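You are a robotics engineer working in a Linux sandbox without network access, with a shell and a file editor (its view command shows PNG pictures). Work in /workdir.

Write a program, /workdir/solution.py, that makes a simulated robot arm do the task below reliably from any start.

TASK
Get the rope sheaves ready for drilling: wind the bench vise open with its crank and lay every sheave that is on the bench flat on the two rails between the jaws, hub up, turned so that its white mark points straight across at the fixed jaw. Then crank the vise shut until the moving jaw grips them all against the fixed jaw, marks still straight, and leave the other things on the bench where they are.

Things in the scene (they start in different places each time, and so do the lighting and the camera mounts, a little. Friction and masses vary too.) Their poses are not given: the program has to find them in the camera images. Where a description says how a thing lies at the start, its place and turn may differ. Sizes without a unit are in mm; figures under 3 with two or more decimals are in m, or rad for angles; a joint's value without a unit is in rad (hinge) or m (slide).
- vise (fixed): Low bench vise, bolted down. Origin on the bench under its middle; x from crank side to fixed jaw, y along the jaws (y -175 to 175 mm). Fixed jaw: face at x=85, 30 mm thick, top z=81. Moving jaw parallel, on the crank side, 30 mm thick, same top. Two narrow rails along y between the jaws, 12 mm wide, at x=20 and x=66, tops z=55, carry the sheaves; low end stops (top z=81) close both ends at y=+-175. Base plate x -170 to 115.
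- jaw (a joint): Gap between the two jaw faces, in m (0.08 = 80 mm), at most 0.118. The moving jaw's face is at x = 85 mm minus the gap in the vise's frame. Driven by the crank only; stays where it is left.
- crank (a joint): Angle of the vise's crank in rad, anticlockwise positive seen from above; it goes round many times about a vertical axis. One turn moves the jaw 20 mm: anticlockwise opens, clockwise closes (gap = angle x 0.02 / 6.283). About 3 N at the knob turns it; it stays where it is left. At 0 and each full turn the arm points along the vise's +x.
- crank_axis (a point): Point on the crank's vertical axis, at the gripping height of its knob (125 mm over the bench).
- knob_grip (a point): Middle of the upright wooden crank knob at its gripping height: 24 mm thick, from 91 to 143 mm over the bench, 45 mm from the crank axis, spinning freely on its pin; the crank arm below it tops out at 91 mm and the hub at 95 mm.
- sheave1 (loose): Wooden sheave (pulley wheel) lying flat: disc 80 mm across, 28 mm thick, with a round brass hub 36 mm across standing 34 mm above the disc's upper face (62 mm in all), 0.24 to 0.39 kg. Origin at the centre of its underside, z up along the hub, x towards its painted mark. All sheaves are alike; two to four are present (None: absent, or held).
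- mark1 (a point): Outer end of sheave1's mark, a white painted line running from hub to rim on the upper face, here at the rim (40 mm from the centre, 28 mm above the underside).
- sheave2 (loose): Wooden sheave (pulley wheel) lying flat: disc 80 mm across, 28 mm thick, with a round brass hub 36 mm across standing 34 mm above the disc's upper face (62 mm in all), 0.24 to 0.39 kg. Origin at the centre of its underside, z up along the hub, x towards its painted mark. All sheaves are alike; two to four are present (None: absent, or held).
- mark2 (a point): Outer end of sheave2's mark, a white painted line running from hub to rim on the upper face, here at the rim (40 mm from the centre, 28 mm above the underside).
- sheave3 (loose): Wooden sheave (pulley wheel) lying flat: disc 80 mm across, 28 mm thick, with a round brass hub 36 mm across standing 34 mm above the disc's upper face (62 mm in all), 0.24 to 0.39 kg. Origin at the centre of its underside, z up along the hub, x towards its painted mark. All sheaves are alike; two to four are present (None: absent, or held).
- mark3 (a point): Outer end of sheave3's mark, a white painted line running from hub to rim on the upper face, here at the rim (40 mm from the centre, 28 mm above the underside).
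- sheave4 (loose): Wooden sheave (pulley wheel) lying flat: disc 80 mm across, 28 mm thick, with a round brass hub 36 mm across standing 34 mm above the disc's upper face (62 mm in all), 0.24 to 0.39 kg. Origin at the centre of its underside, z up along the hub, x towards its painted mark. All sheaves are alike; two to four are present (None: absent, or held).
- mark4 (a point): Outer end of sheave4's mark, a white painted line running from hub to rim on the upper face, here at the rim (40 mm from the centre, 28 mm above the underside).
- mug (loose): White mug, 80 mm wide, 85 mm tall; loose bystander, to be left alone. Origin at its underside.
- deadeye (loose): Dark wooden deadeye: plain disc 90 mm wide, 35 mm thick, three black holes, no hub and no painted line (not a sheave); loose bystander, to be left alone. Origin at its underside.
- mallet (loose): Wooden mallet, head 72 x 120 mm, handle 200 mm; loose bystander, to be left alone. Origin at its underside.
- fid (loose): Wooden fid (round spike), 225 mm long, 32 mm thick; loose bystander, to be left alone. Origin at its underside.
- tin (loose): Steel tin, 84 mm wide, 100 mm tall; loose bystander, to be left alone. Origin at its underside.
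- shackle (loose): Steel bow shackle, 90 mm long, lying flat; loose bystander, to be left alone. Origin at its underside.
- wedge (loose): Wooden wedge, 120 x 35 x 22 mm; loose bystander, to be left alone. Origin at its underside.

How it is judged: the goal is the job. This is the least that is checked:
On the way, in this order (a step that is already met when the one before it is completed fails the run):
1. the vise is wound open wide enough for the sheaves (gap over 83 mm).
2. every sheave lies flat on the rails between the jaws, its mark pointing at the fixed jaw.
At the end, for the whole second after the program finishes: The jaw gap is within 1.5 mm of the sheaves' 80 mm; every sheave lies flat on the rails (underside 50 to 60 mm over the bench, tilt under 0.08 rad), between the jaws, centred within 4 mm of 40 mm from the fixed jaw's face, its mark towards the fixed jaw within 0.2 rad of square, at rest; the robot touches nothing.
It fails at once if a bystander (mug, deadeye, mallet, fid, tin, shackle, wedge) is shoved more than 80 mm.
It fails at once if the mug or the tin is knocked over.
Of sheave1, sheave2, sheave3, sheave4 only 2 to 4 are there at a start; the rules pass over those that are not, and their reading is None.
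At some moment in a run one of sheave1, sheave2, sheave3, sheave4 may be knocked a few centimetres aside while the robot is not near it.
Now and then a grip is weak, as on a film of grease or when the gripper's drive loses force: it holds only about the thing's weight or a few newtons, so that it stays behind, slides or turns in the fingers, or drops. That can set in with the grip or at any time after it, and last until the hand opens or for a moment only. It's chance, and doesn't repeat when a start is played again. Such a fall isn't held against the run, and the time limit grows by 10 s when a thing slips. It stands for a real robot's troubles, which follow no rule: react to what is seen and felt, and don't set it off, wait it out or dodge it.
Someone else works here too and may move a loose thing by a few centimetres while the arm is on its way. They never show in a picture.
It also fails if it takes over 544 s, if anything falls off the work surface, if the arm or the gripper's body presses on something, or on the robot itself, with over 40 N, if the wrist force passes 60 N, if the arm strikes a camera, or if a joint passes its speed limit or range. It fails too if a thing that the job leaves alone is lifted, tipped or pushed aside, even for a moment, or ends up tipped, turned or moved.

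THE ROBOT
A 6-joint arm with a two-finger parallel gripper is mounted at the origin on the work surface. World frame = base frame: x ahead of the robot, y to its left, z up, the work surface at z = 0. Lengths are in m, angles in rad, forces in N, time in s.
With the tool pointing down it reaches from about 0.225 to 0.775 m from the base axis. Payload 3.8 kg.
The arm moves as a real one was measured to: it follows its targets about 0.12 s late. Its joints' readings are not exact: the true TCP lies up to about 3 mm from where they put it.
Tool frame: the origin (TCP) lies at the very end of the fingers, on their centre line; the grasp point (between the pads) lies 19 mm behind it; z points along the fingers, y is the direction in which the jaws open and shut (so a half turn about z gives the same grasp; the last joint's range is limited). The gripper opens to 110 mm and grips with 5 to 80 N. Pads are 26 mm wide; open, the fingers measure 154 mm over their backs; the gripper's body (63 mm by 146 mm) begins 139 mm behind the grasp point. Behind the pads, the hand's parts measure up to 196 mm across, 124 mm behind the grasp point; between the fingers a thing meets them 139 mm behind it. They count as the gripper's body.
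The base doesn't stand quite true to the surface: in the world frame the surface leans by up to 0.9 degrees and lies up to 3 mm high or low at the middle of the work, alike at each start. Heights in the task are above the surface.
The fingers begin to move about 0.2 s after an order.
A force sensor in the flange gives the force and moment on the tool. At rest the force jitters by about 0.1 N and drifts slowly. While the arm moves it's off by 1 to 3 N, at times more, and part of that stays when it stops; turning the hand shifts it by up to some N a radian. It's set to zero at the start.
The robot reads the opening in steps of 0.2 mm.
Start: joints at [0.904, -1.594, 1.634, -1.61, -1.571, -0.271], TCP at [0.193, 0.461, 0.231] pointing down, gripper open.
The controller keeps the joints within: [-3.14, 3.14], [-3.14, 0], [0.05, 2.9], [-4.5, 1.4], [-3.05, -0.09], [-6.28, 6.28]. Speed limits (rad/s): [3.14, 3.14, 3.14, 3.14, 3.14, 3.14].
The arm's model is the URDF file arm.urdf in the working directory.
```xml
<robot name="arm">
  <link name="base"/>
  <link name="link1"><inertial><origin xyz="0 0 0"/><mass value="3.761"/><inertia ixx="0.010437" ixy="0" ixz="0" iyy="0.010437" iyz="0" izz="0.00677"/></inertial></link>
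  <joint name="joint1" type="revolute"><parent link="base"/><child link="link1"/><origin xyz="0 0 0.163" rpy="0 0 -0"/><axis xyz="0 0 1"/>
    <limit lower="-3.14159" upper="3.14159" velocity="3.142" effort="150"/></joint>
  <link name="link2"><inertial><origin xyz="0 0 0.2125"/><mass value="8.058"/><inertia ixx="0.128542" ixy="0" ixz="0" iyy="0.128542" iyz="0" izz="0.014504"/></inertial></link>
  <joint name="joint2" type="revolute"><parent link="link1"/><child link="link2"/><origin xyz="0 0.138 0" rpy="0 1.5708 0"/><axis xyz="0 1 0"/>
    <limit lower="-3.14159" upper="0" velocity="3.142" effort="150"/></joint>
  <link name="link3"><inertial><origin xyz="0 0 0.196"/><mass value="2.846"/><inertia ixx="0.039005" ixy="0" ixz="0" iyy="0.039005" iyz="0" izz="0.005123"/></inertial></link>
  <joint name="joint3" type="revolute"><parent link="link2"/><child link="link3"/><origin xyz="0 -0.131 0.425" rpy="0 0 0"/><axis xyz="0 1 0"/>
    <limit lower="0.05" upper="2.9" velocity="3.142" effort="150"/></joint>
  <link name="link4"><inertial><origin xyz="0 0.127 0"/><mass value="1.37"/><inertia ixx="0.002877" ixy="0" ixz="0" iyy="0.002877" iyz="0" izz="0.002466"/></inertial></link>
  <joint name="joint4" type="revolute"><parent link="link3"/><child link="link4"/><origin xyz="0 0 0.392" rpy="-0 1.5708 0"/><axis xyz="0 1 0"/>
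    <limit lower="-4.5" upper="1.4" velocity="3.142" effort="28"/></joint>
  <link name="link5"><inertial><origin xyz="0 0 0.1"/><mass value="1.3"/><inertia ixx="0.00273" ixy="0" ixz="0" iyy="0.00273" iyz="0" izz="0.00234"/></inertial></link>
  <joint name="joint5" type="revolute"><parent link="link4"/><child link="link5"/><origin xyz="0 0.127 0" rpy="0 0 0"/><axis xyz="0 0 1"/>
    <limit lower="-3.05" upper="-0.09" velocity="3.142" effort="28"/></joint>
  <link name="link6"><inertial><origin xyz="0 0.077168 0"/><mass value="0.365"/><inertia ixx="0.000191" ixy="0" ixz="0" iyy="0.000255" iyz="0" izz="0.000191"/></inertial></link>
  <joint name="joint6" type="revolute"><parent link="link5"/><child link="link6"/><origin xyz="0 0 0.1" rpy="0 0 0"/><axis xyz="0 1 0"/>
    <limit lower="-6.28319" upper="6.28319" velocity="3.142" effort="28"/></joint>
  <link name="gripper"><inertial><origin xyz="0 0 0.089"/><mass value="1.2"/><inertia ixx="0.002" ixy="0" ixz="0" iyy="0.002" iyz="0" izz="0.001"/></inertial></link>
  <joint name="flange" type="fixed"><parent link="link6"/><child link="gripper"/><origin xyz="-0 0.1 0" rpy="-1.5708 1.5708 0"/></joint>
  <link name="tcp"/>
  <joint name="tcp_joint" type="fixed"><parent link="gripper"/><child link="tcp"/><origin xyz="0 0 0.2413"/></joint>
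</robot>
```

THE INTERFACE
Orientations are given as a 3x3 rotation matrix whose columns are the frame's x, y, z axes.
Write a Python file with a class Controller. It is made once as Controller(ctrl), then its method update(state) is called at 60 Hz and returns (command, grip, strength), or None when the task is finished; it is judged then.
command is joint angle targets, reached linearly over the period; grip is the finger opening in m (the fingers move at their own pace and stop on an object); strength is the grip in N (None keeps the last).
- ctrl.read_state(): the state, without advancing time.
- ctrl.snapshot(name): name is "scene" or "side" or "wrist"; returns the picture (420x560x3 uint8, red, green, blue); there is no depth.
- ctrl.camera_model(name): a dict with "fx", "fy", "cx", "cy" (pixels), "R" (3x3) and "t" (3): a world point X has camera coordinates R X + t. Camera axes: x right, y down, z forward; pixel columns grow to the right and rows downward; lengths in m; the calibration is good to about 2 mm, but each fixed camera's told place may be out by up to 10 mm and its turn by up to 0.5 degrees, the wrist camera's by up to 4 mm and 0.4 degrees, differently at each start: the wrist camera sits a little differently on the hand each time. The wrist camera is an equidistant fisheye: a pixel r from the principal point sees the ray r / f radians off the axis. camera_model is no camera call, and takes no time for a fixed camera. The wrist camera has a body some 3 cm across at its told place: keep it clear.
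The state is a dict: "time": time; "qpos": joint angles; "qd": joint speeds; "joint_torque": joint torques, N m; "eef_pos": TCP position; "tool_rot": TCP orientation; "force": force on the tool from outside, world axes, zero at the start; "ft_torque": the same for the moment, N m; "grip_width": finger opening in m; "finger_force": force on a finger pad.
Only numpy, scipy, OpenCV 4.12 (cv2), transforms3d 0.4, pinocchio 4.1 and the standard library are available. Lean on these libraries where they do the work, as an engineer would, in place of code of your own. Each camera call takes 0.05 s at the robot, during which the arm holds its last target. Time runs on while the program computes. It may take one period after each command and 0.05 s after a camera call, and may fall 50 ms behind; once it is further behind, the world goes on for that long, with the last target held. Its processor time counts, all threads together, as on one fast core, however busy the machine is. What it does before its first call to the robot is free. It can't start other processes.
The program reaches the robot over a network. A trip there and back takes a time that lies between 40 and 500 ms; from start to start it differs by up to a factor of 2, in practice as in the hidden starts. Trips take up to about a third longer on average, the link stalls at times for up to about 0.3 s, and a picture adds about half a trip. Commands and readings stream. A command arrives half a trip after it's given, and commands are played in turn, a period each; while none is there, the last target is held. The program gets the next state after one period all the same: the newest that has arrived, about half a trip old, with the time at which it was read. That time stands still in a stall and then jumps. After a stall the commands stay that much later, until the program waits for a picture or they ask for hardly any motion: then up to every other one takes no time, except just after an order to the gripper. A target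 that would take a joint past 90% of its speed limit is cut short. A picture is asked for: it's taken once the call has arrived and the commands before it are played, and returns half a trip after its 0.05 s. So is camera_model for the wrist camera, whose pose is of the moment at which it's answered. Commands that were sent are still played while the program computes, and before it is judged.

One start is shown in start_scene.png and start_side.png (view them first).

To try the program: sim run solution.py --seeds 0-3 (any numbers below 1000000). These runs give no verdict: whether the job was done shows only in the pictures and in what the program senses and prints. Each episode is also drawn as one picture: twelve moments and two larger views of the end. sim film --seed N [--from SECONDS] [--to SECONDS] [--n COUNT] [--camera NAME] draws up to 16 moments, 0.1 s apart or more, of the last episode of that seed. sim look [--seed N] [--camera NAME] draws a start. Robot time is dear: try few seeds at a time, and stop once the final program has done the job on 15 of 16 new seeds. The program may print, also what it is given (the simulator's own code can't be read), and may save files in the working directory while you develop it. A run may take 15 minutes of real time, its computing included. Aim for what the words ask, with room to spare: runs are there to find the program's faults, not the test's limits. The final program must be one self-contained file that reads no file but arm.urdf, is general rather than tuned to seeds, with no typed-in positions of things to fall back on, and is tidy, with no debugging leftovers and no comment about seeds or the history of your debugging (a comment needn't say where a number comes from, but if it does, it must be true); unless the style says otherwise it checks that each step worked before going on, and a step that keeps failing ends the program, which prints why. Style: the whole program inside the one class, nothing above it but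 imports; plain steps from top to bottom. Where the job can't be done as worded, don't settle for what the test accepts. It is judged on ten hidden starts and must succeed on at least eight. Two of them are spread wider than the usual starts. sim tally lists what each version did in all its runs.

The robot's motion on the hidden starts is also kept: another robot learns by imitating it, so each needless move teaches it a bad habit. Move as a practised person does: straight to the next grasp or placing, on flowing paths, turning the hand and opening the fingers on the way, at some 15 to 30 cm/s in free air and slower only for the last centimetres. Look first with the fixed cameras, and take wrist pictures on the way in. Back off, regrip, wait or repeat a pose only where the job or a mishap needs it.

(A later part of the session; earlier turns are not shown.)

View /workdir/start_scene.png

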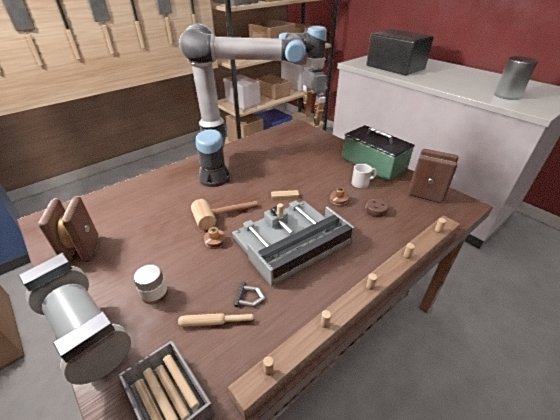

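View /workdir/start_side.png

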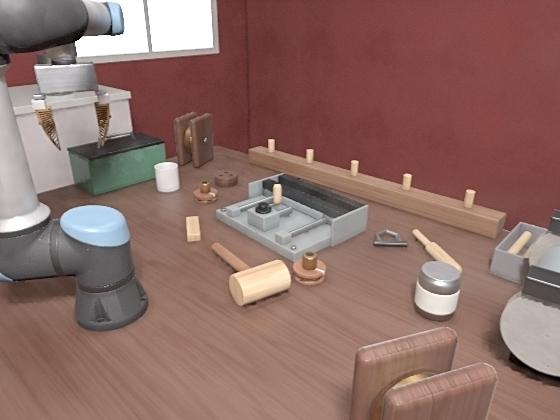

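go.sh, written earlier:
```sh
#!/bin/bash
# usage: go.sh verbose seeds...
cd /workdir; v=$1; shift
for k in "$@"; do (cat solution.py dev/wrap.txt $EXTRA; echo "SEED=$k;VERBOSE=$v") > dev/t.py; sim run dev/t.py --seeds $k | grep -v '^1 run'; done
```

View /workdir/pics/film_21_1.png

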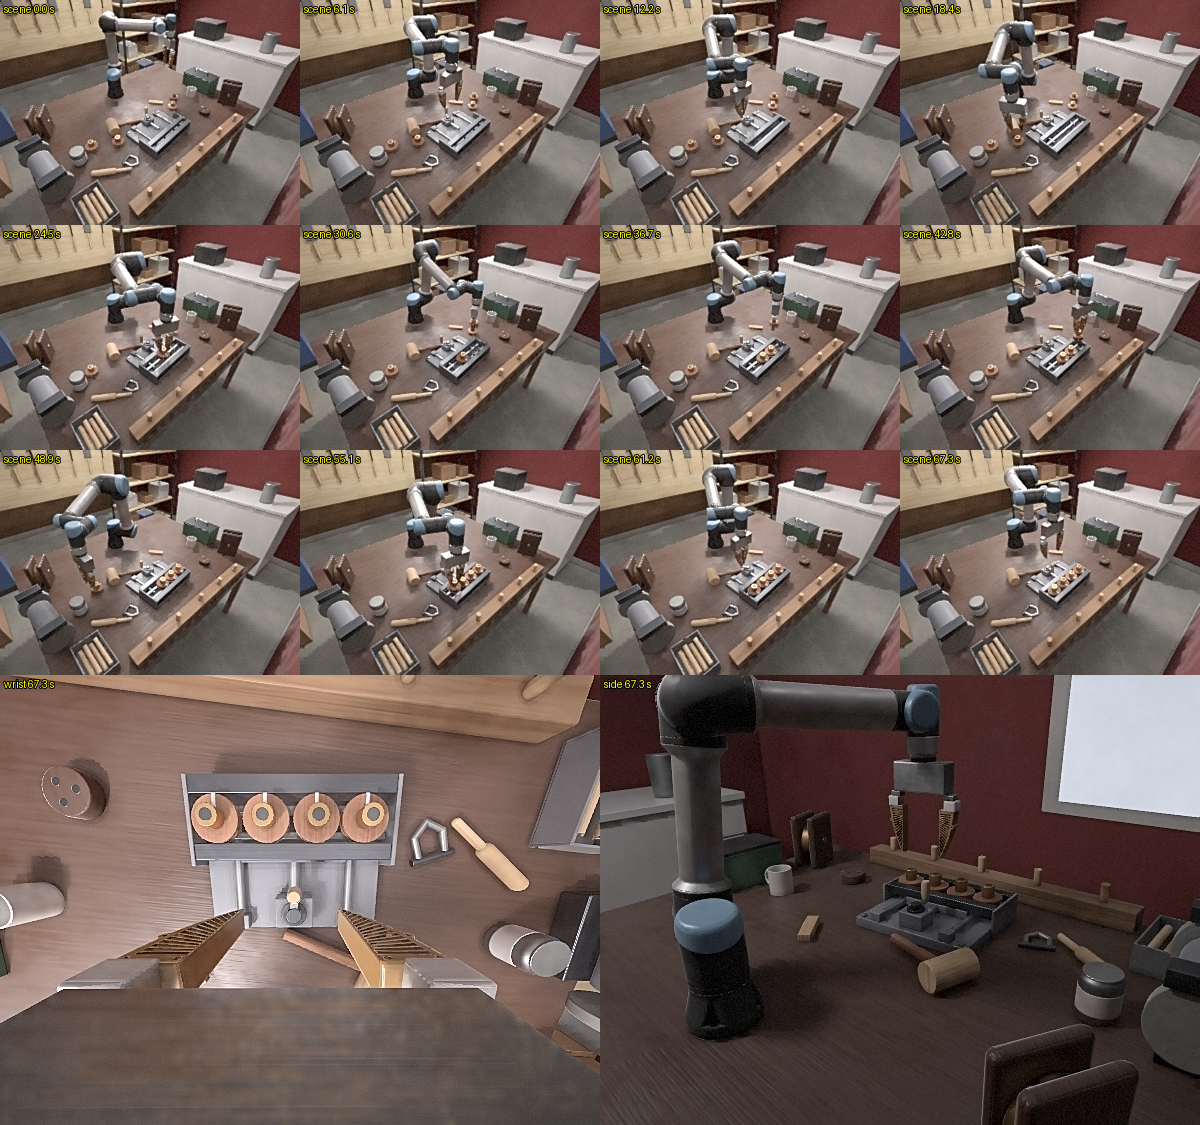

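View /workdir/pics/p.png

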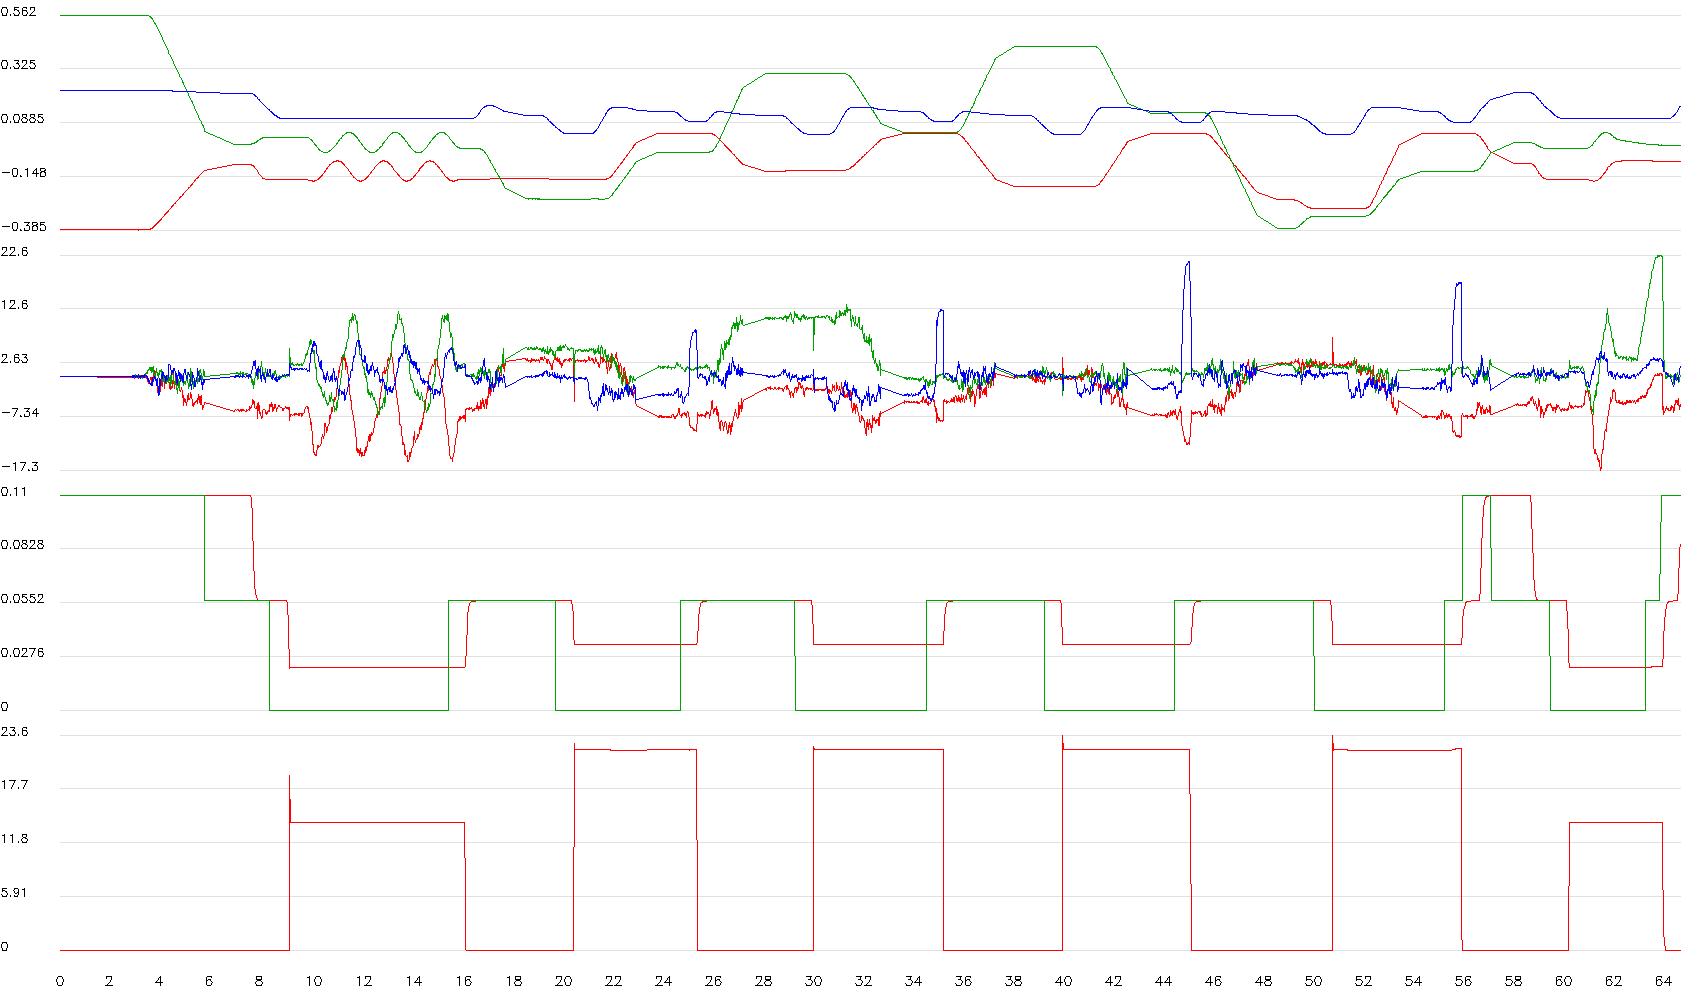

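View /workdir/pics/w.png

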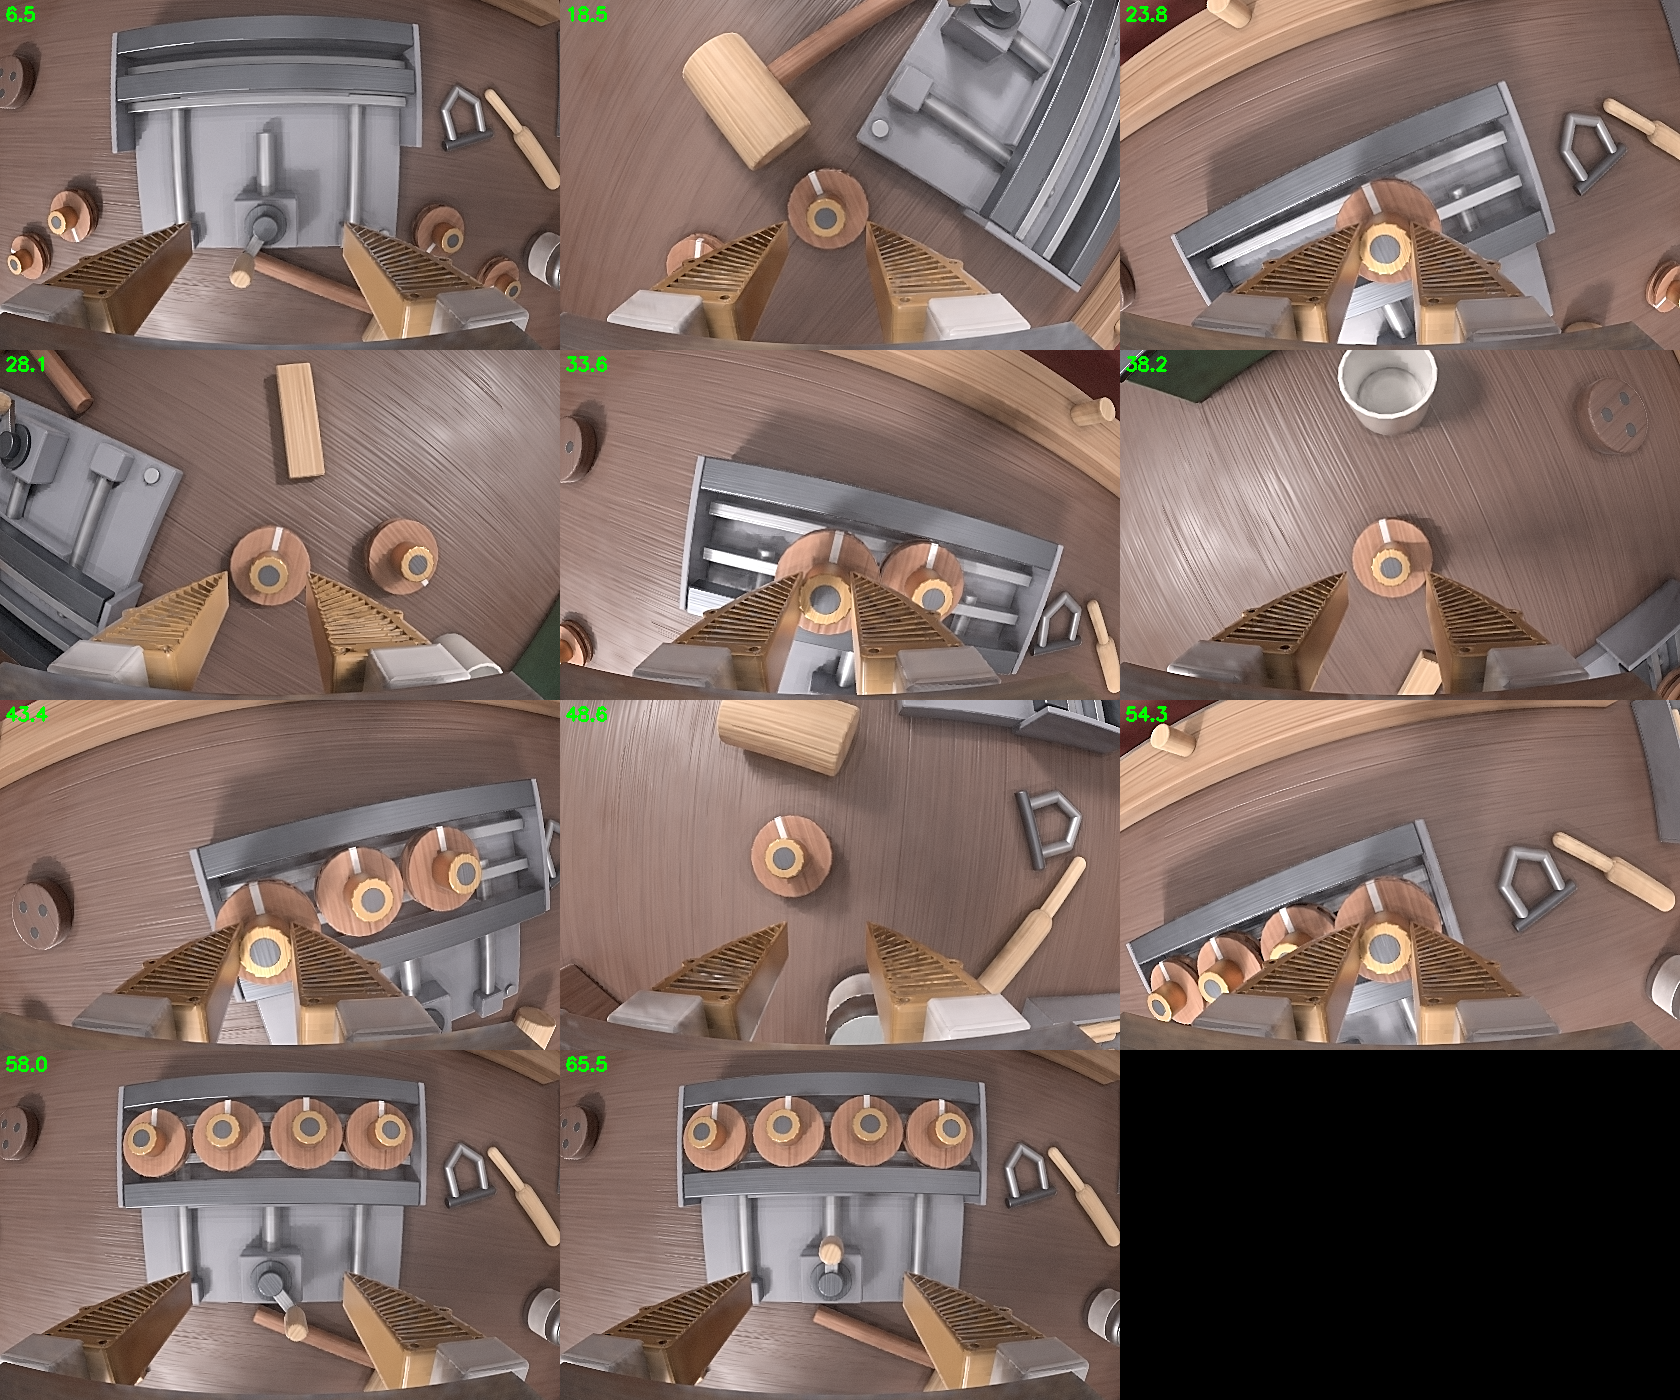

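```bash
cd /workdir; cat > dev/replay.py <<'E'
import sys;sys.path.insert(0,'/workdir')
import pickle,cv2,numpy as np,pinocchio as pin
from solution import Controller
np.set_printoptions(precision=3,suppress=True,linewidth=170)
class F:
    def snapshot(s,n): return s.p[1]
    def read_state(s): return s.p[2]
def views(k):
    P=pickle.load(open(f'/workdir/data/run{k}.pkl','rb'))['pics'];f=F();c=Controller(f)
    c.lens=[p[2] for p in P if p[0]=='model' and p[1]=='wrist'][0];W=[p for p in P if p[0]=='wrist'];st=W[0][2]
    c.mount=pin.SE3(c.lens['R'],c.lens['t'])*pin.SE3(st['tool_rot'],st['eef_pos']);c.mount_errors=[];c.vise=pin.SE3(W[-1][3])
    for f.p in W: yield c,c.wrist_view(),f.p[1],f.p[2]
def draw(c,v,im,s):
    o=cv2.resize(np.where(v.clear[...,None]>0,im,im//2)[:,:,::-1],None,fx=4,fy=4,interpolation=cv2.INTER_CUBIC)
    P=np.concatenate([c.circle((0,0,.028),.0397,48),c.circle((0,0,.062),.0173,16),c.circle((0,0,.062),.0099,16)])[:,0]@c.rigid(np.r_[s.place,s.lean,0]).rotation.T+s.place
    uv=c.project(v,P)
    for u in uv: cv2.circle(o,tuple(((u+.5)*4-.5).round().astype(int)),2,(0,255,0),-1)
    return cv2.getRectSubPix(o,(560,560),tuple(uv[:48].mean(0)*4))
if __name__=='__main__':
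  out=[]
  for k in sys.argv[1:]:
    for c,v,im,st in views(k):
        h=c.vise.actInv(st['eef_pos'])
        if abs(h[1])<.14:
            p,s=c.match_vise(v,.006,0);print(round(st['time'],1),h,p[:3]*1e3,p[3:],round(s,2),abs(st['qd']).max().round(3))
        if st['grip_width']<.04:
            s=c.match_sheave(v,[h-(0,0,.036)],.012);out.append(draw(c,v,im,s));print('     held',(s.place-h)*1e3,s.lean)
    print(c.mount_errors,pin.rpy.matrixToRpy(c.vise.rotation))
  out+=[out[0]*0]*(-len(out)%3)
  cv2.imwrite('/workdir/pics/z.png',np.vstack([np.hstack(out[i:i+3]) for i in range(0,len(out),3)]))
E
python3 dev/replay.py 1
```

View /workdir/pics/z.png

```text
6.5 [-0.097 -0.007  0.218] [ 0.138  0.01  -0.031] [ 0.001 -0.004  0.   ] 0.79 0.002
23.8 [ 0.04  -0.043  0.137] [-1.614 -3.397 -5.123] [ 0.003  0.001 -0.007] 0.58 0.003
     held [ -0.232  -1.223 -36.449] [-0.016  0.015]
33.6 [0.04  0.043 0.137] [-0.702 -2.59  -0.226] [-0.001 -0.     0.006] 0.61 0.002
     held [ -0.115  -1.192 -35.369] [-0.018  0.019]
43.4 [0.04  0.129 0.137] [ 0.722 -2.022 -0.965] [-0.001 -0.005  0.   ] 0.63 0.002
     held [  0.785  -2.814 -31.323] [-0.042 -0.007]
54.3 [ 0.04  -0.129  0.137] [-2.171 -1.645  0.466] [ 0.004  0.    -0.007] 0.56 0.002
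     held [  1.333  -3.6   -32.596] [-0.047  0.014]
58.0 [-0.09 -0.    0.22] [-0.789  0.943 -0.138] [ 0.004 -0.004  0.001] 0.8 0.001
65.5 [-0.09 -0.    0.22] [-0.865  0.688  0.208] [ 0.004 -0.005  0.   ] 0.81 0.002
[array([0.002, 0.002, 0.001]), array([0.002, 0.002, 0.001])] [ 0.004 -0.014  0.125]
```

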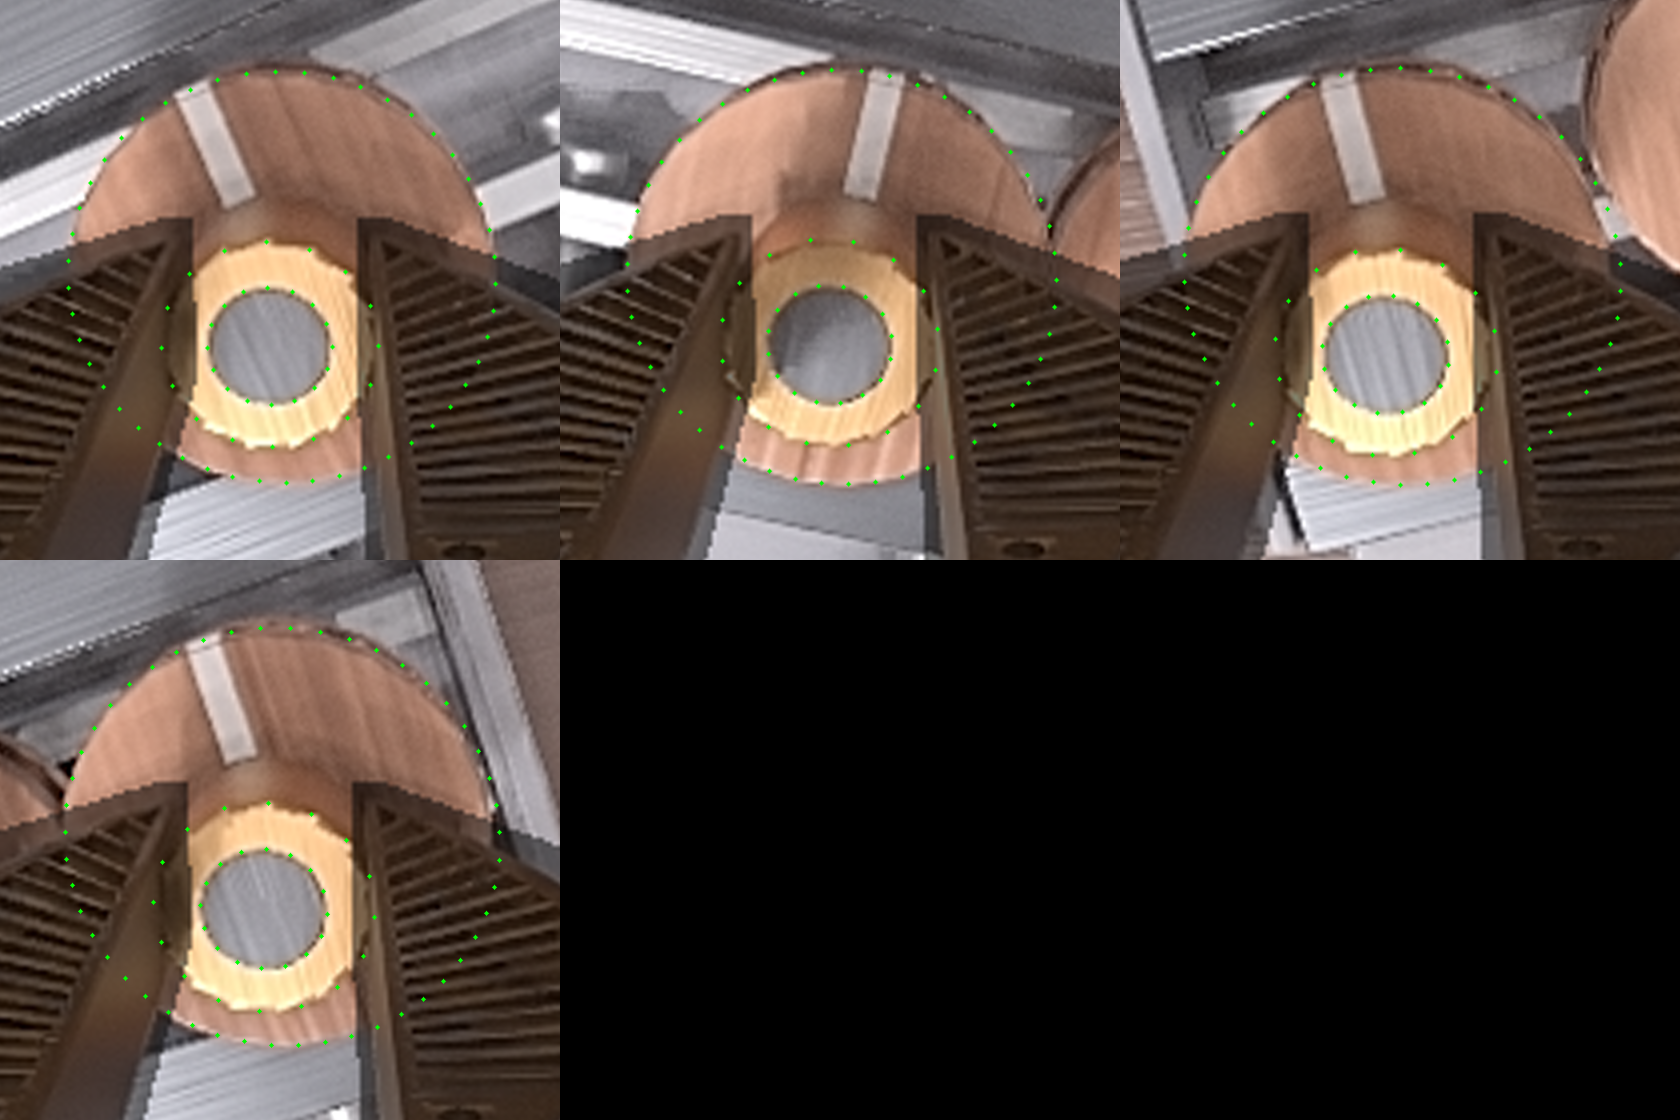

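```bash
cd /workdir; cat > dev/ed.py <<'E'
s=open('/workdir/solution.py').read()
def R(a,b):
    global s
    assert s.count(a)==1,(s.count(a),a)
    s=s.replace(a,b);open('/workdir/solution.py','w').write(s)
def B(a,z,b):
    i=s.index(a);R(s[i:s.index(z,i)],b)
E
PYTHONPATH=dev python3 - <<'E'
from ed import *
B("    def job(self):","    def look(self):",'''    def job(self):
        fixed = self.fixed_views()
        self.find_vise(fixed)
        self.find_hand()
        yield from self.move(self.route(self.OVERVIEW, 0.0))
        view = yield from self.look()
        self.refine_vise(view)
        self.gap = self.read_gap(view)
        self.survey(fixed)
        self.track(view)
        if not self.sheaves:
            raise RuntimeError("no sheave is to be seen")
        self.count = min(sum(sheave.score > self.SURE for sheave in self.sheaves), len(self.SEATS))
        for _ in range(3):
            yield from self.wind_open()
            if (yield from self.load_vise()) and (yield from self.wind_shut()):
                print(f"Done: {len(self.sheaves)} sheaves are gripped, marks towards the fixed jaw.")
                return
        raise RuntimeError("three rounds of opening, loading and shutting did not leave the sheaves seated")

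    def wind_open(self):
        """Crank the jaws wide enough, taking the knob again if it is lost."""
        for _ in range(6):
            if self.gap > self.OPEN_GAP - 0.002:
                return
            turned = (yield from self.take_knob()) and (yield from self.crank([(self.OPEN_GAP, self.CRANK_RATE)]))
            yield from self.let_go()
            if not turned:
                yield from self.look_over_vise()
        raise RuntimeError("the crank cannot be wound open")

    def load_vise(self):
        """Bring sheaves until a look over the vise shows them all seated; False if the jaws prove too narrow."""
        for _ in range(14):
            if self.gap < self.OPEN_GAP - 0.006:
                yield from self.look_over_vise()
                return False
            waiting = [s for s in self.sheaves if not self.between_jaws(s)]
            if not waiting:
                yield from self.look_over_vise()
                self.recount()
                waiting = [s for s in self.sheaves if not self.seated(s, 0.10)]
            if not waiting and len(self.sheaves) < self.count:
                raise RuntimeError("a sheave is out of sight or no longer lies hub up")
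            if not waiting:
                return True
            sheave = self.nearest(waiting, self.hand()[:3], np.inf)
            if self.free_seat(sheave) is None:
                sheave = max(filter(self.between_jaws, self.sheaves),
                             key=lambda s: np.abs(self.SEATS - s.place[1]).min())
            sheave = yield from self.pick(sheave)
            if sheave:
                yield from self.place(sheave)
        raise RuntimeError("a sheave keeps failing to get onto the rails")

    def pick(self, sheave):
        """Take a sheave by its hub, its mark towards the camera; returns it, or None on a miss."""
        self.grip = self.NARROW
        yield from self.move(self.route(sheave.place + (0, 0, 0.110), self.grasp_heading(sheave, 0.15)))
        self.track((yield from self.look()))
        sheave = self.nearest([s for s in self.sheaves if s.fresh], sheave.place, 0.10)
        if sheave is None:
            self.recount()
            return None
        heading = self.grasp_heading(sheave, 0.5)
        arrived = yield from self.move([(sheave.place + (0, 0, 0.105), heading, self.NEAR),
                                        (sheave.place + (0, 0, self.HUB_TOP), heading, self.NEAR),
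                                        (sheave.place + (0, 0, self.HUB_GRIP_Z), heading, self.SLOW)], self.pressing())
        if not (arrived and (yield from self.grasp(2 * self.HUB_RADIUS, self.HUB_FORCE))):
            yield from self.let_go()
            return None
        self.sheaves = [s for s in self.sheaves if s is not sheave]
        return sheave

    def place(self, sheave):
        """Carry the held sheave to the vise, see how it sits in the fingers, and set it on the rails."""
        hang = np.array((0, 0, self.HUB_GRIP_Z))
        seat = self.free_seat(sheave, otherwise=sheave.place)
        heading = self.wrap(self.hand()[3] - sheave.mark)
        if (yield from self.move(self.route(seat + hang, heading, hang[2]), self.grip_lost)):
            view = yield from self.look()
        if self.grip_lost():
            yield from self.look_for_dropped()
            return
        self.recentre_vise(view)
        held = self.match_held(view)
        self.track(view, held)
        seat = self.free_seat(held, otherwise=sheave.place) if self.jaws_open(view) else sheave.place
        hand = self.hand()
        twist = -held.mark if held.marked else 0
        hang = self.turn(twist) @ (hand[:3] - held.place)
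        goal, heading = seat + hang, hand[3] + twist
        down = [(goal + (0, 0, 0.015), heading, self.NEAR), (goal + (0, 0, 0.0005), heading, self.SLOW)]
        yield from self.move(self.route(goal, heading, hang[2]) + down, self.pressing())
        yield from self.let_go()
        held.place, held.mark = seat, 0.0
        self.sheaves.append(held)

    def wind_shut(self):
        """Crank the jaw onto the sheaves until the knob pushes back; returns whether they are still seated."""
        shut = 2 * self.DISC_RADIUS
        for _ in range(4):
            firm = False
            if (yield from self.take_knob()):
                yield from self.crank([(shut + 0.0005, self.CRANK_RATE), (shut - 0.0009, 0.8)])
                yield from self.catch_up()
                firm = self.knob_push() > self.CLAMP_PUSH
            yield from self.let_go()
            yield from self.look_over_vise()
            if len(self.sheaves) < self.count or not all(self.seated(s, 0.16) for s in self.sheaves):
                return False
            if firm and self.gap < shut + 0.0008:
                return True
        raise RuntimeError("the crank does not shut the jaw on the sheaves")

    def look_over_vise(self):
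        """From above the crank, read the gap and see where the sheaves are."""
        yield from self.move(self.route(self.OVERVIEW, 0.0), opening=self.WIDE)
        view = yield from self.look()
        self.recentre_vise(view)
        self.gap = self.read_gap(view)
        self.track(view)

    def look_for_dropped(self):
        """Look down on where the fingers came up empty."""
        yield from self.move(self.route((*self.last_held_at[:2], self.OVERVIEW[2]), self.hand()[3]), opening=self.WIDE)
        self.track((yield from self.look()))
        self.recount()

    def recount(self):
        """Ask the fixed cameras again if a sheave has gone missing."""
        if len(self.sheaves) < self.count:
            self.survey(self.fixed_views())

''')
R('def free_seat(self, sheave):','def free_seat(self, sheave, otherwise=None):')
R('on its own side; or None.','on its own side.')
R('''        if not len(ys):
            return None''','''        if not len(ys):
            return otherwise''')
B("    def grip_lost","    def let_go",'''    def grip_lost(self):
        if self.state["grip_width"] < self.held_width - 0.007:
            return True
        self.last_held_at = self.vise.actInv(self.state["eef_pos"])
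        return False

''')
B("    def crank(","    # -------",'''    def crank(self, stages):
        """Lead the knob round through (gap, rad/s) stages; False if it is lost or pushes back too hard."""
        gaps = [self.gap] + [gap for gap, _ in stages]
        times = np.abs(np.diff(gaps)) / self.GAP_PER_RAD / [rate for _, rate in stages]
        gaps = self.flowing(np.c_[gaps], times)[:, 0]
        self.gap = gaps[-1]
        return (yield from self.follow(np.c_[self.knob(gaps, self.KNOB_GRIP_Z), np.zeros(len(gaps))],
                                       lambda: self.grip_lost() or abs(self.knob_push()) > self.JAM_PUSH))

    def knob_push(self):
        """The knob's force on the hand along its circle, anticlockwise positive."""
        arm = self.vise.actInv(self.state["eef_pos"]) - (self.CRANK_X, 0, 0)
        return np.cross(arm, self.vise.rotation.T @ (self.state["force"] - self.rest_force))[2] / self.CRANK_RADIUS

''')
R("    def solve_joints",'''    def catch_up(self):
        """Hold until the readings show the hand where it was sent."""
        for _ in range(round(1.2 / self.PERIOD)):
            if np.linalg.norm(self.state["eef_pos"] - self.position) < 0.002:
                break
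            yield from self.hold(self.PERIOD)

    def solve_joints''')
R("HUB_FORCE, KNOB_FORCE, CLAMP_FORCE = 22, 14, 12","HUB_FORCE, KNOB_FORCE, CLAMP_PUSH, JAM_PUSH = 22, 14, 7, 25")
R("0.27, 0.15, 0.05,","0.27, 0.16, 0.07,")
R("self.KNOB_GRIP_Z), 0.0, 0.10)], self.pressing())","self.KNOB_GRIP_Z), 0.0, self.SLOW)], self.pressing())")
R("0.028), 0.0, self.FAST),\n","0.035), 0.0, self.FAST),\n                              (self.knob(self.gap, self.KNOB_GRIP_Z + 0.020), 0.0, self.NEAR),\n")
R("self.match_vise(view, 0.030, 0.06)","self.match_vise(view, 0.030, 0.06, level=False)")
R("    def match_vise(self, view, reach, swing):",'''    def recentre_vise(self, view):
        """Take up the few millimetres by which the arm's readings differ from place to place."""
        pose, score = self.match_vise(view, 0.006, 0)
        if score > 0.4:
            self.vise *= self.rigid(pose)

    def match_vise(self, view, reach, swing, level=True):''')
R("free = 1 if view.wrist else 0.01","free = 0.002 if level else 1")
R("    def jaw_match(",'''    def jaws_open(self, view):
        """False, with the gap put right, if the moving jaw plainly stands whole turns short."""
        gaps = self.gap - np.array((0, 0.02, 0.04))
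        match = self.jaw_match(view, gaps)
        if match.max() > max(match[0], 0) + 0.3:
            self.gap = gaps[match.argmax()]
        return self.gap == gaps[0]

    def jaw_match(''')
R('''        return SimpleNamespace(place=pose[:3], lean=pose[3:], score=self.support(view, shape(pose)),
''','''        hub = np.array((0, 0, 0.055))
        return SimpleNamespace(place=self.rigid(np.r_[pose, 0]).act(hub) - hub,
                               lean=pose[3:], score=self.support(view, shape(pose)),
''')
R('''near one of these places; None if there is none."""''','''near one of these places; None if there is none.

        Its place is given straight below the hub, which is where the fingers must go even if it leans.
        """''')
R("    def paint(",'''    def match_held(self, view):
        """The sheave in the fingers, taken to hang as it was gripped unless it has plainly slid down."""
        gripped = self.hand()[:3] - (0, 0, self.HUB_GRIP_Z)
        held = self.match_sheave(view, [gripped - (0, 0, slip) for slip in (0, 0.01, 0.02)], 0.012)
        if held is None:
            raise RuntimeError("the thing in the fingers does not look like a sheave")
        if held.place[2] > gripped[2] - 0.003:
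            ray = self.eye(view) - held.place - (0, 0, self.HUB_TOP)
            held.place += ray * (gripped[2] - held.place[2]) / ray[2]
        return held

    def paint(''')
E
cat >> dev/wrap.txt <<'E'
    def catch_up(s):
        yield from Base.catch_up(s);s.say('push! %.1f'%s.knob_push())
    def recentre_vise(s,v):
        o=s.vise.copy();Base.recentre_vise(s,v);d=o.inverse()*s.vise;s.say('recentre',d.translation*1e3,d.rotation[1,0].round(3))
E
dev/go.sh 1 3 8; dev/go.sh 0 0 2 4
```

```text
seed 3: ran (51.53 s, 1.84 s of it while the program computed)
  peaks (forces smoothed over 0.04 s; joint_speed as a share of its limit): {'wrist_N': 19.61, 'joint_speed': 0.49}; upsets: ['sheave1 was moved 25 mm at 9.6 s', 'sheave4 knocked at 41.8 s']
  printed:
    Done: 2 sheaves are gripped, marks towards the fixed jaw.
       5.9 survey [[-93.7 304.1   0. ] m2.55? l0.00 s0.96] [[-117.1 -246.8    0. ] m-0.17? l0.00 s0.93]
       5.9 track gap 23.94 2 [[-98.1 309.5   3. ] m2.60 l0.01 s0.81] [[-116.7 -249.5    2.2] m-0.24 l0.01 s0.81]
       8.5 grasp 0.02376
      18.0 track gap 92.00 2 [[-133.8 -230.6    0.4] m-0.21 l0.02 s0.85]
      20.1 grasp 0.03608
      21.2 stop! [-0.104 -0.199  0.156 -0.059] [ 1.782 -1.626 -0.993] 0.00088
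      22.8 track gap 92.00 2 [[-133.2 -230.     3.1] m-0.21 l0.02 s0.90]
      24.5 track gap 92.00 2 [[-133.2 -230.4    0.9] m-0.21 l0.02 s0.88]
      26.5 grasp 0.033
      29.4 recentre [-0.887 -1.507  0.002] 0.004
      29.4 held [[ 40.2 -41.9 101. ] m0.00 l0.02 s0.76] off [ -0.5  -0.2 -36. ] jaw [ 0.433 -0.556 -0.059]
      29.4 track gap 92.00 1
      33.6 track gap 92.00 2 [[-91.8 312.5   0.4] m2.62 l0.01 s0.88]
      35.6 grasp 0.033
      38.9 recentre [1.613 0.207 0.   ] -0.011
      38.9 held [[ 37.5  43.1 101. ] m0.02 l0.02 s0.78] off [ -0.4  -0.1 -36. ] jaw [ 0.404 -0.551 -0.016]
      38.9 track gap 92.00 1 [[ 40.9 -41.7  58.7] m-0.02 l0.02 s0.82]
      42.3 recentre [-1.679  1.893 -0.   ] 0.01
      42.3 track gap 92.06 2 [[ 41.  -42.3  55.6] m-0.02 l0.01 s0.87] [[ 34.6 105.   56.2] m0.02 l0.01 s0.86]
      44.6 grasp 0.02376
      47.7 push! 16.5
      49.9 recentre [0.413 0.271 0.001] -0.001
      49.9 track gap 79.83 2 [[ 45.1 -42.3  56.3] m0.00 l0.01 s0.87] [[ 45.4 105.3  55.3] m0.02 l0.00 s0.86]
seed 3 drawn, picture: /workdir/pics/film_22_3.png
seed 8: ran (73.31 s, 2.78 s of it while the program computed)
  peaks (forces smoothed over 0.04 s; joint_speed as a share of its limit): {'wrist_N': 21.17, 'joint_speed': 0.73}; upsets: ['sheave1 was moved 16 mm at 26.1 s', 'sheave4 knocked at 26.1 s']
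  printed:
    Done: 4 sheaves are gripped, marks towards the fixed jaw.
       6.5 survey [[-223.  -391.9    0. ] m-2.22? l0.00 s0.79] [[-223.9 -240.5    0. ] m2.79? l0.00 s0.76] [[-226.4  320.7    0. ] m0.68? l0.00 s0.65] [[-69.3 243.    0. ] m-1.01? l0.00 s0.58]
       6.5 track gap 39.39 4 [[-68.3 244.9   3.7] m-1.33 l0.00 s0.88]
       9.0 grasp 0.02156
      17.6 track gap 92.00 4 [[-224.3 -247.6   -1.4] m2.81 l0.01 s0.86]
      19.7 grasp 0.033440000000000004
      23.1 recentre [-1.283 -0.262 -0.001] -0.004
      23.1 held [[ 42.6 -42.4 101. ] m0.02 l0.03 s0.78] off [  1.1   0.2 -36. ] jaw [ 0.046 -0.383  0.01 ]
      23.1 track gap 92.00 3
      27.2 track gap 92.00 4 [[-56.8 261.7   1.6] m-1.33 l0.01 s0.88]
      29.3 grasp 0.033440000000000004
      32.0 recentre [ 1.089 -1.483  0.   ] 0.013
      32.0 held [[ 40.9  44.5 101. ] m0.02 l0.02 s0.83] off [  1.4   0.5 -36. ] jaw [-0.235 -0.421 -0.178]
      32.0 track gap 92.00 3 [[ 44.5 -14.   50.9] m0.03 l0.03 s0.68]
      36.6 track gap 92.00 4 [[-234.6  328.8    0.6] m0.37 l0.01 s0.89]
      38.7 grasp 0.033440000000000004
      42.7 recentre [-2.025 -0.764 -0.   ] -0.006
      42.7 held [[  42.7 -127.7  101. ] m0.02 l0.02 s0.83] off [ -0.1   0.3 -36. ] jaw [ 0.386 -0.57   0.059]
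      42.7 track gap 92.00 3 [[ 46.  -13.2  55.5] m0.05 l0.01 s0.88] [[ 40.3 124.8  59. ] m0.02 l0.02 s0.71]
      46.0 track gap 92.00 4 [[ 39.9 129.4  56.3] m0.00 l0.00 s0.91] [[ 46.2 -11.8  54.6] m0.03 l0.01 s0.87] [[  41.2 -129.4   53.3] m-0.03 l0.01 s0.82]
      48.1 grasp 0.033440000000000004
      49.8 recentre [ 0.445  1.176 -0.   ] -0.0
      49.8 held [[ 39.3 -44.  101. ] m0.03 l0.01 s0.84] off [ -0.2   0.2 -36. ] jaw [ 0.366 -0.497 -0.104]
      49.8 track gap 92.00 3 [[  40.3 -131.3   52.6] m-0.03 l0.01 s0.91] [[ 39.  127.5  56.1] m0.00 l0.00 s0.86]
      54.3 track gap 92.00 4 [[-224.5 -397.3   -0.9] m-2.25 l0.01 s0.87]
      56.4 grasp 0.033440000000000004
      60.3 recentre [ 1.583  0.32  -0.   ] 0.005
      60.3 held [[ 38.5  42.5 101. ] m0.03 l0.02 s0.78] off [ -0.1  -0.  -36. ] jaw [-0.09  -0.433  0.02 ]
      60.3 track gap 92.00 3 [[  40.3 -131.    54.2] m-0.05 l0.01 s0.90] [[ 40.  126.8  58.9] m0.00 l0.01 s0.87] [[ 39.4 -44.   53.4] m-0.03 l0.01 s0.76]
      63.8 recentre [-0.444  1.613 -0.   ] -0.009
      63.8 track gap 92.11 4 [[  40.9 -130.4   55.9] m-0.03 l0.01 s0.94] [[ 37.3 126.5  59.1] m0.00 l0.01 s0.92] [[ 40.3 -43.7  54.7] m-0.03 l0.01 s0.91] [[39.4 42.8 57.1] m-0.02 l0.01 s0.90]
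      66.2 grasp 0.02156
      69.4 push! 20.6
      71.6 recentre [0.052 0.306 0.   ] 0.0
      71.6 track gap 79.83 4 [[  45.5 -130.5   55.7] m-0.03 l0.01 s0.93] [[ 45.6 -43.6  55.7] m-0.03 l0.01 s0.93] [[ 44.9 126.9  58.5] m0.00 l0.01 s0.93] [[45.5 42.9 56.8] m-0.02 l0.01 s0.90]
seed 8 drawn, picture: /workdir/pics/film_23_8.png
seed 0: ran (51.48 s, 2.11 s of it while the program computed)
  peaks (forces smoothed over 0.04 s; joint_speed as a share of its limit): {'wrist_N': 18.06, 'joint_speed': 0.69}
  printed:
    Done: 3 sheaves are gripped, marks towards the fixed jaw.
      47.9 push! 18.7
      49.8 track gap 79.83 3 [[45.4 42.3 56.9] m0.02 l0.01 s0.92] [[ 45.6 130.8  55.5] m0.03 l0.01 s0.91] [[ 45.2 -42.6  56.8] m0.00 l0.01 s0.90]
seed 0 drawn, picture: /workdir/pics/film_24_0.png
seed 2: ran (45.55 s, 1.77 s of it while the program computed)
  peaks (forces smoothed over 0.04 s; joint_speed as a share of its limit): {'wrist_N': 19.59, 'joint_speed': 0.48}; upsets: ['sheave2 was moved 19 mm at 26.2 s']
  printed:
    Done: 2 sheaves are gripped, marks towards the fixed jaw.
      41.8 push! 19.4
      43.8 track gap 79.89 2 [[ 44.6 -42.8  56.2] m0.00 l0.01 s0.91] [[44.6 43.9 54.8] m0.00 l0.01 s0.90]
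seed 2 drawn, picture: /workdir/pics/film_25_2.png
seed 4: ran (55.83 s, 1.8 s of it while the program computed)
  peaks (forces smoothed over 0.04 s; joint_speed as a share of its limit): {'wrist_N': 18.73, 'joint_speed': 0.75}
  printed:
    Done: 3 sheaves are gripped, marks towards the fixed jaw.
      52.1 push! 18.3
      54.1 track gap 79.83 3 [[  45.2 -129.1   57.1] m0.02 l0.01 s0.93] [[ 45.4 -43.3  56.7] m0.00 l0.01 s0.91] [[45.4 42.5 55.6] m0.02 l0.01 s0.91]
seed 4 drawn, picture: /workdir/pics/film_26_4.png
```

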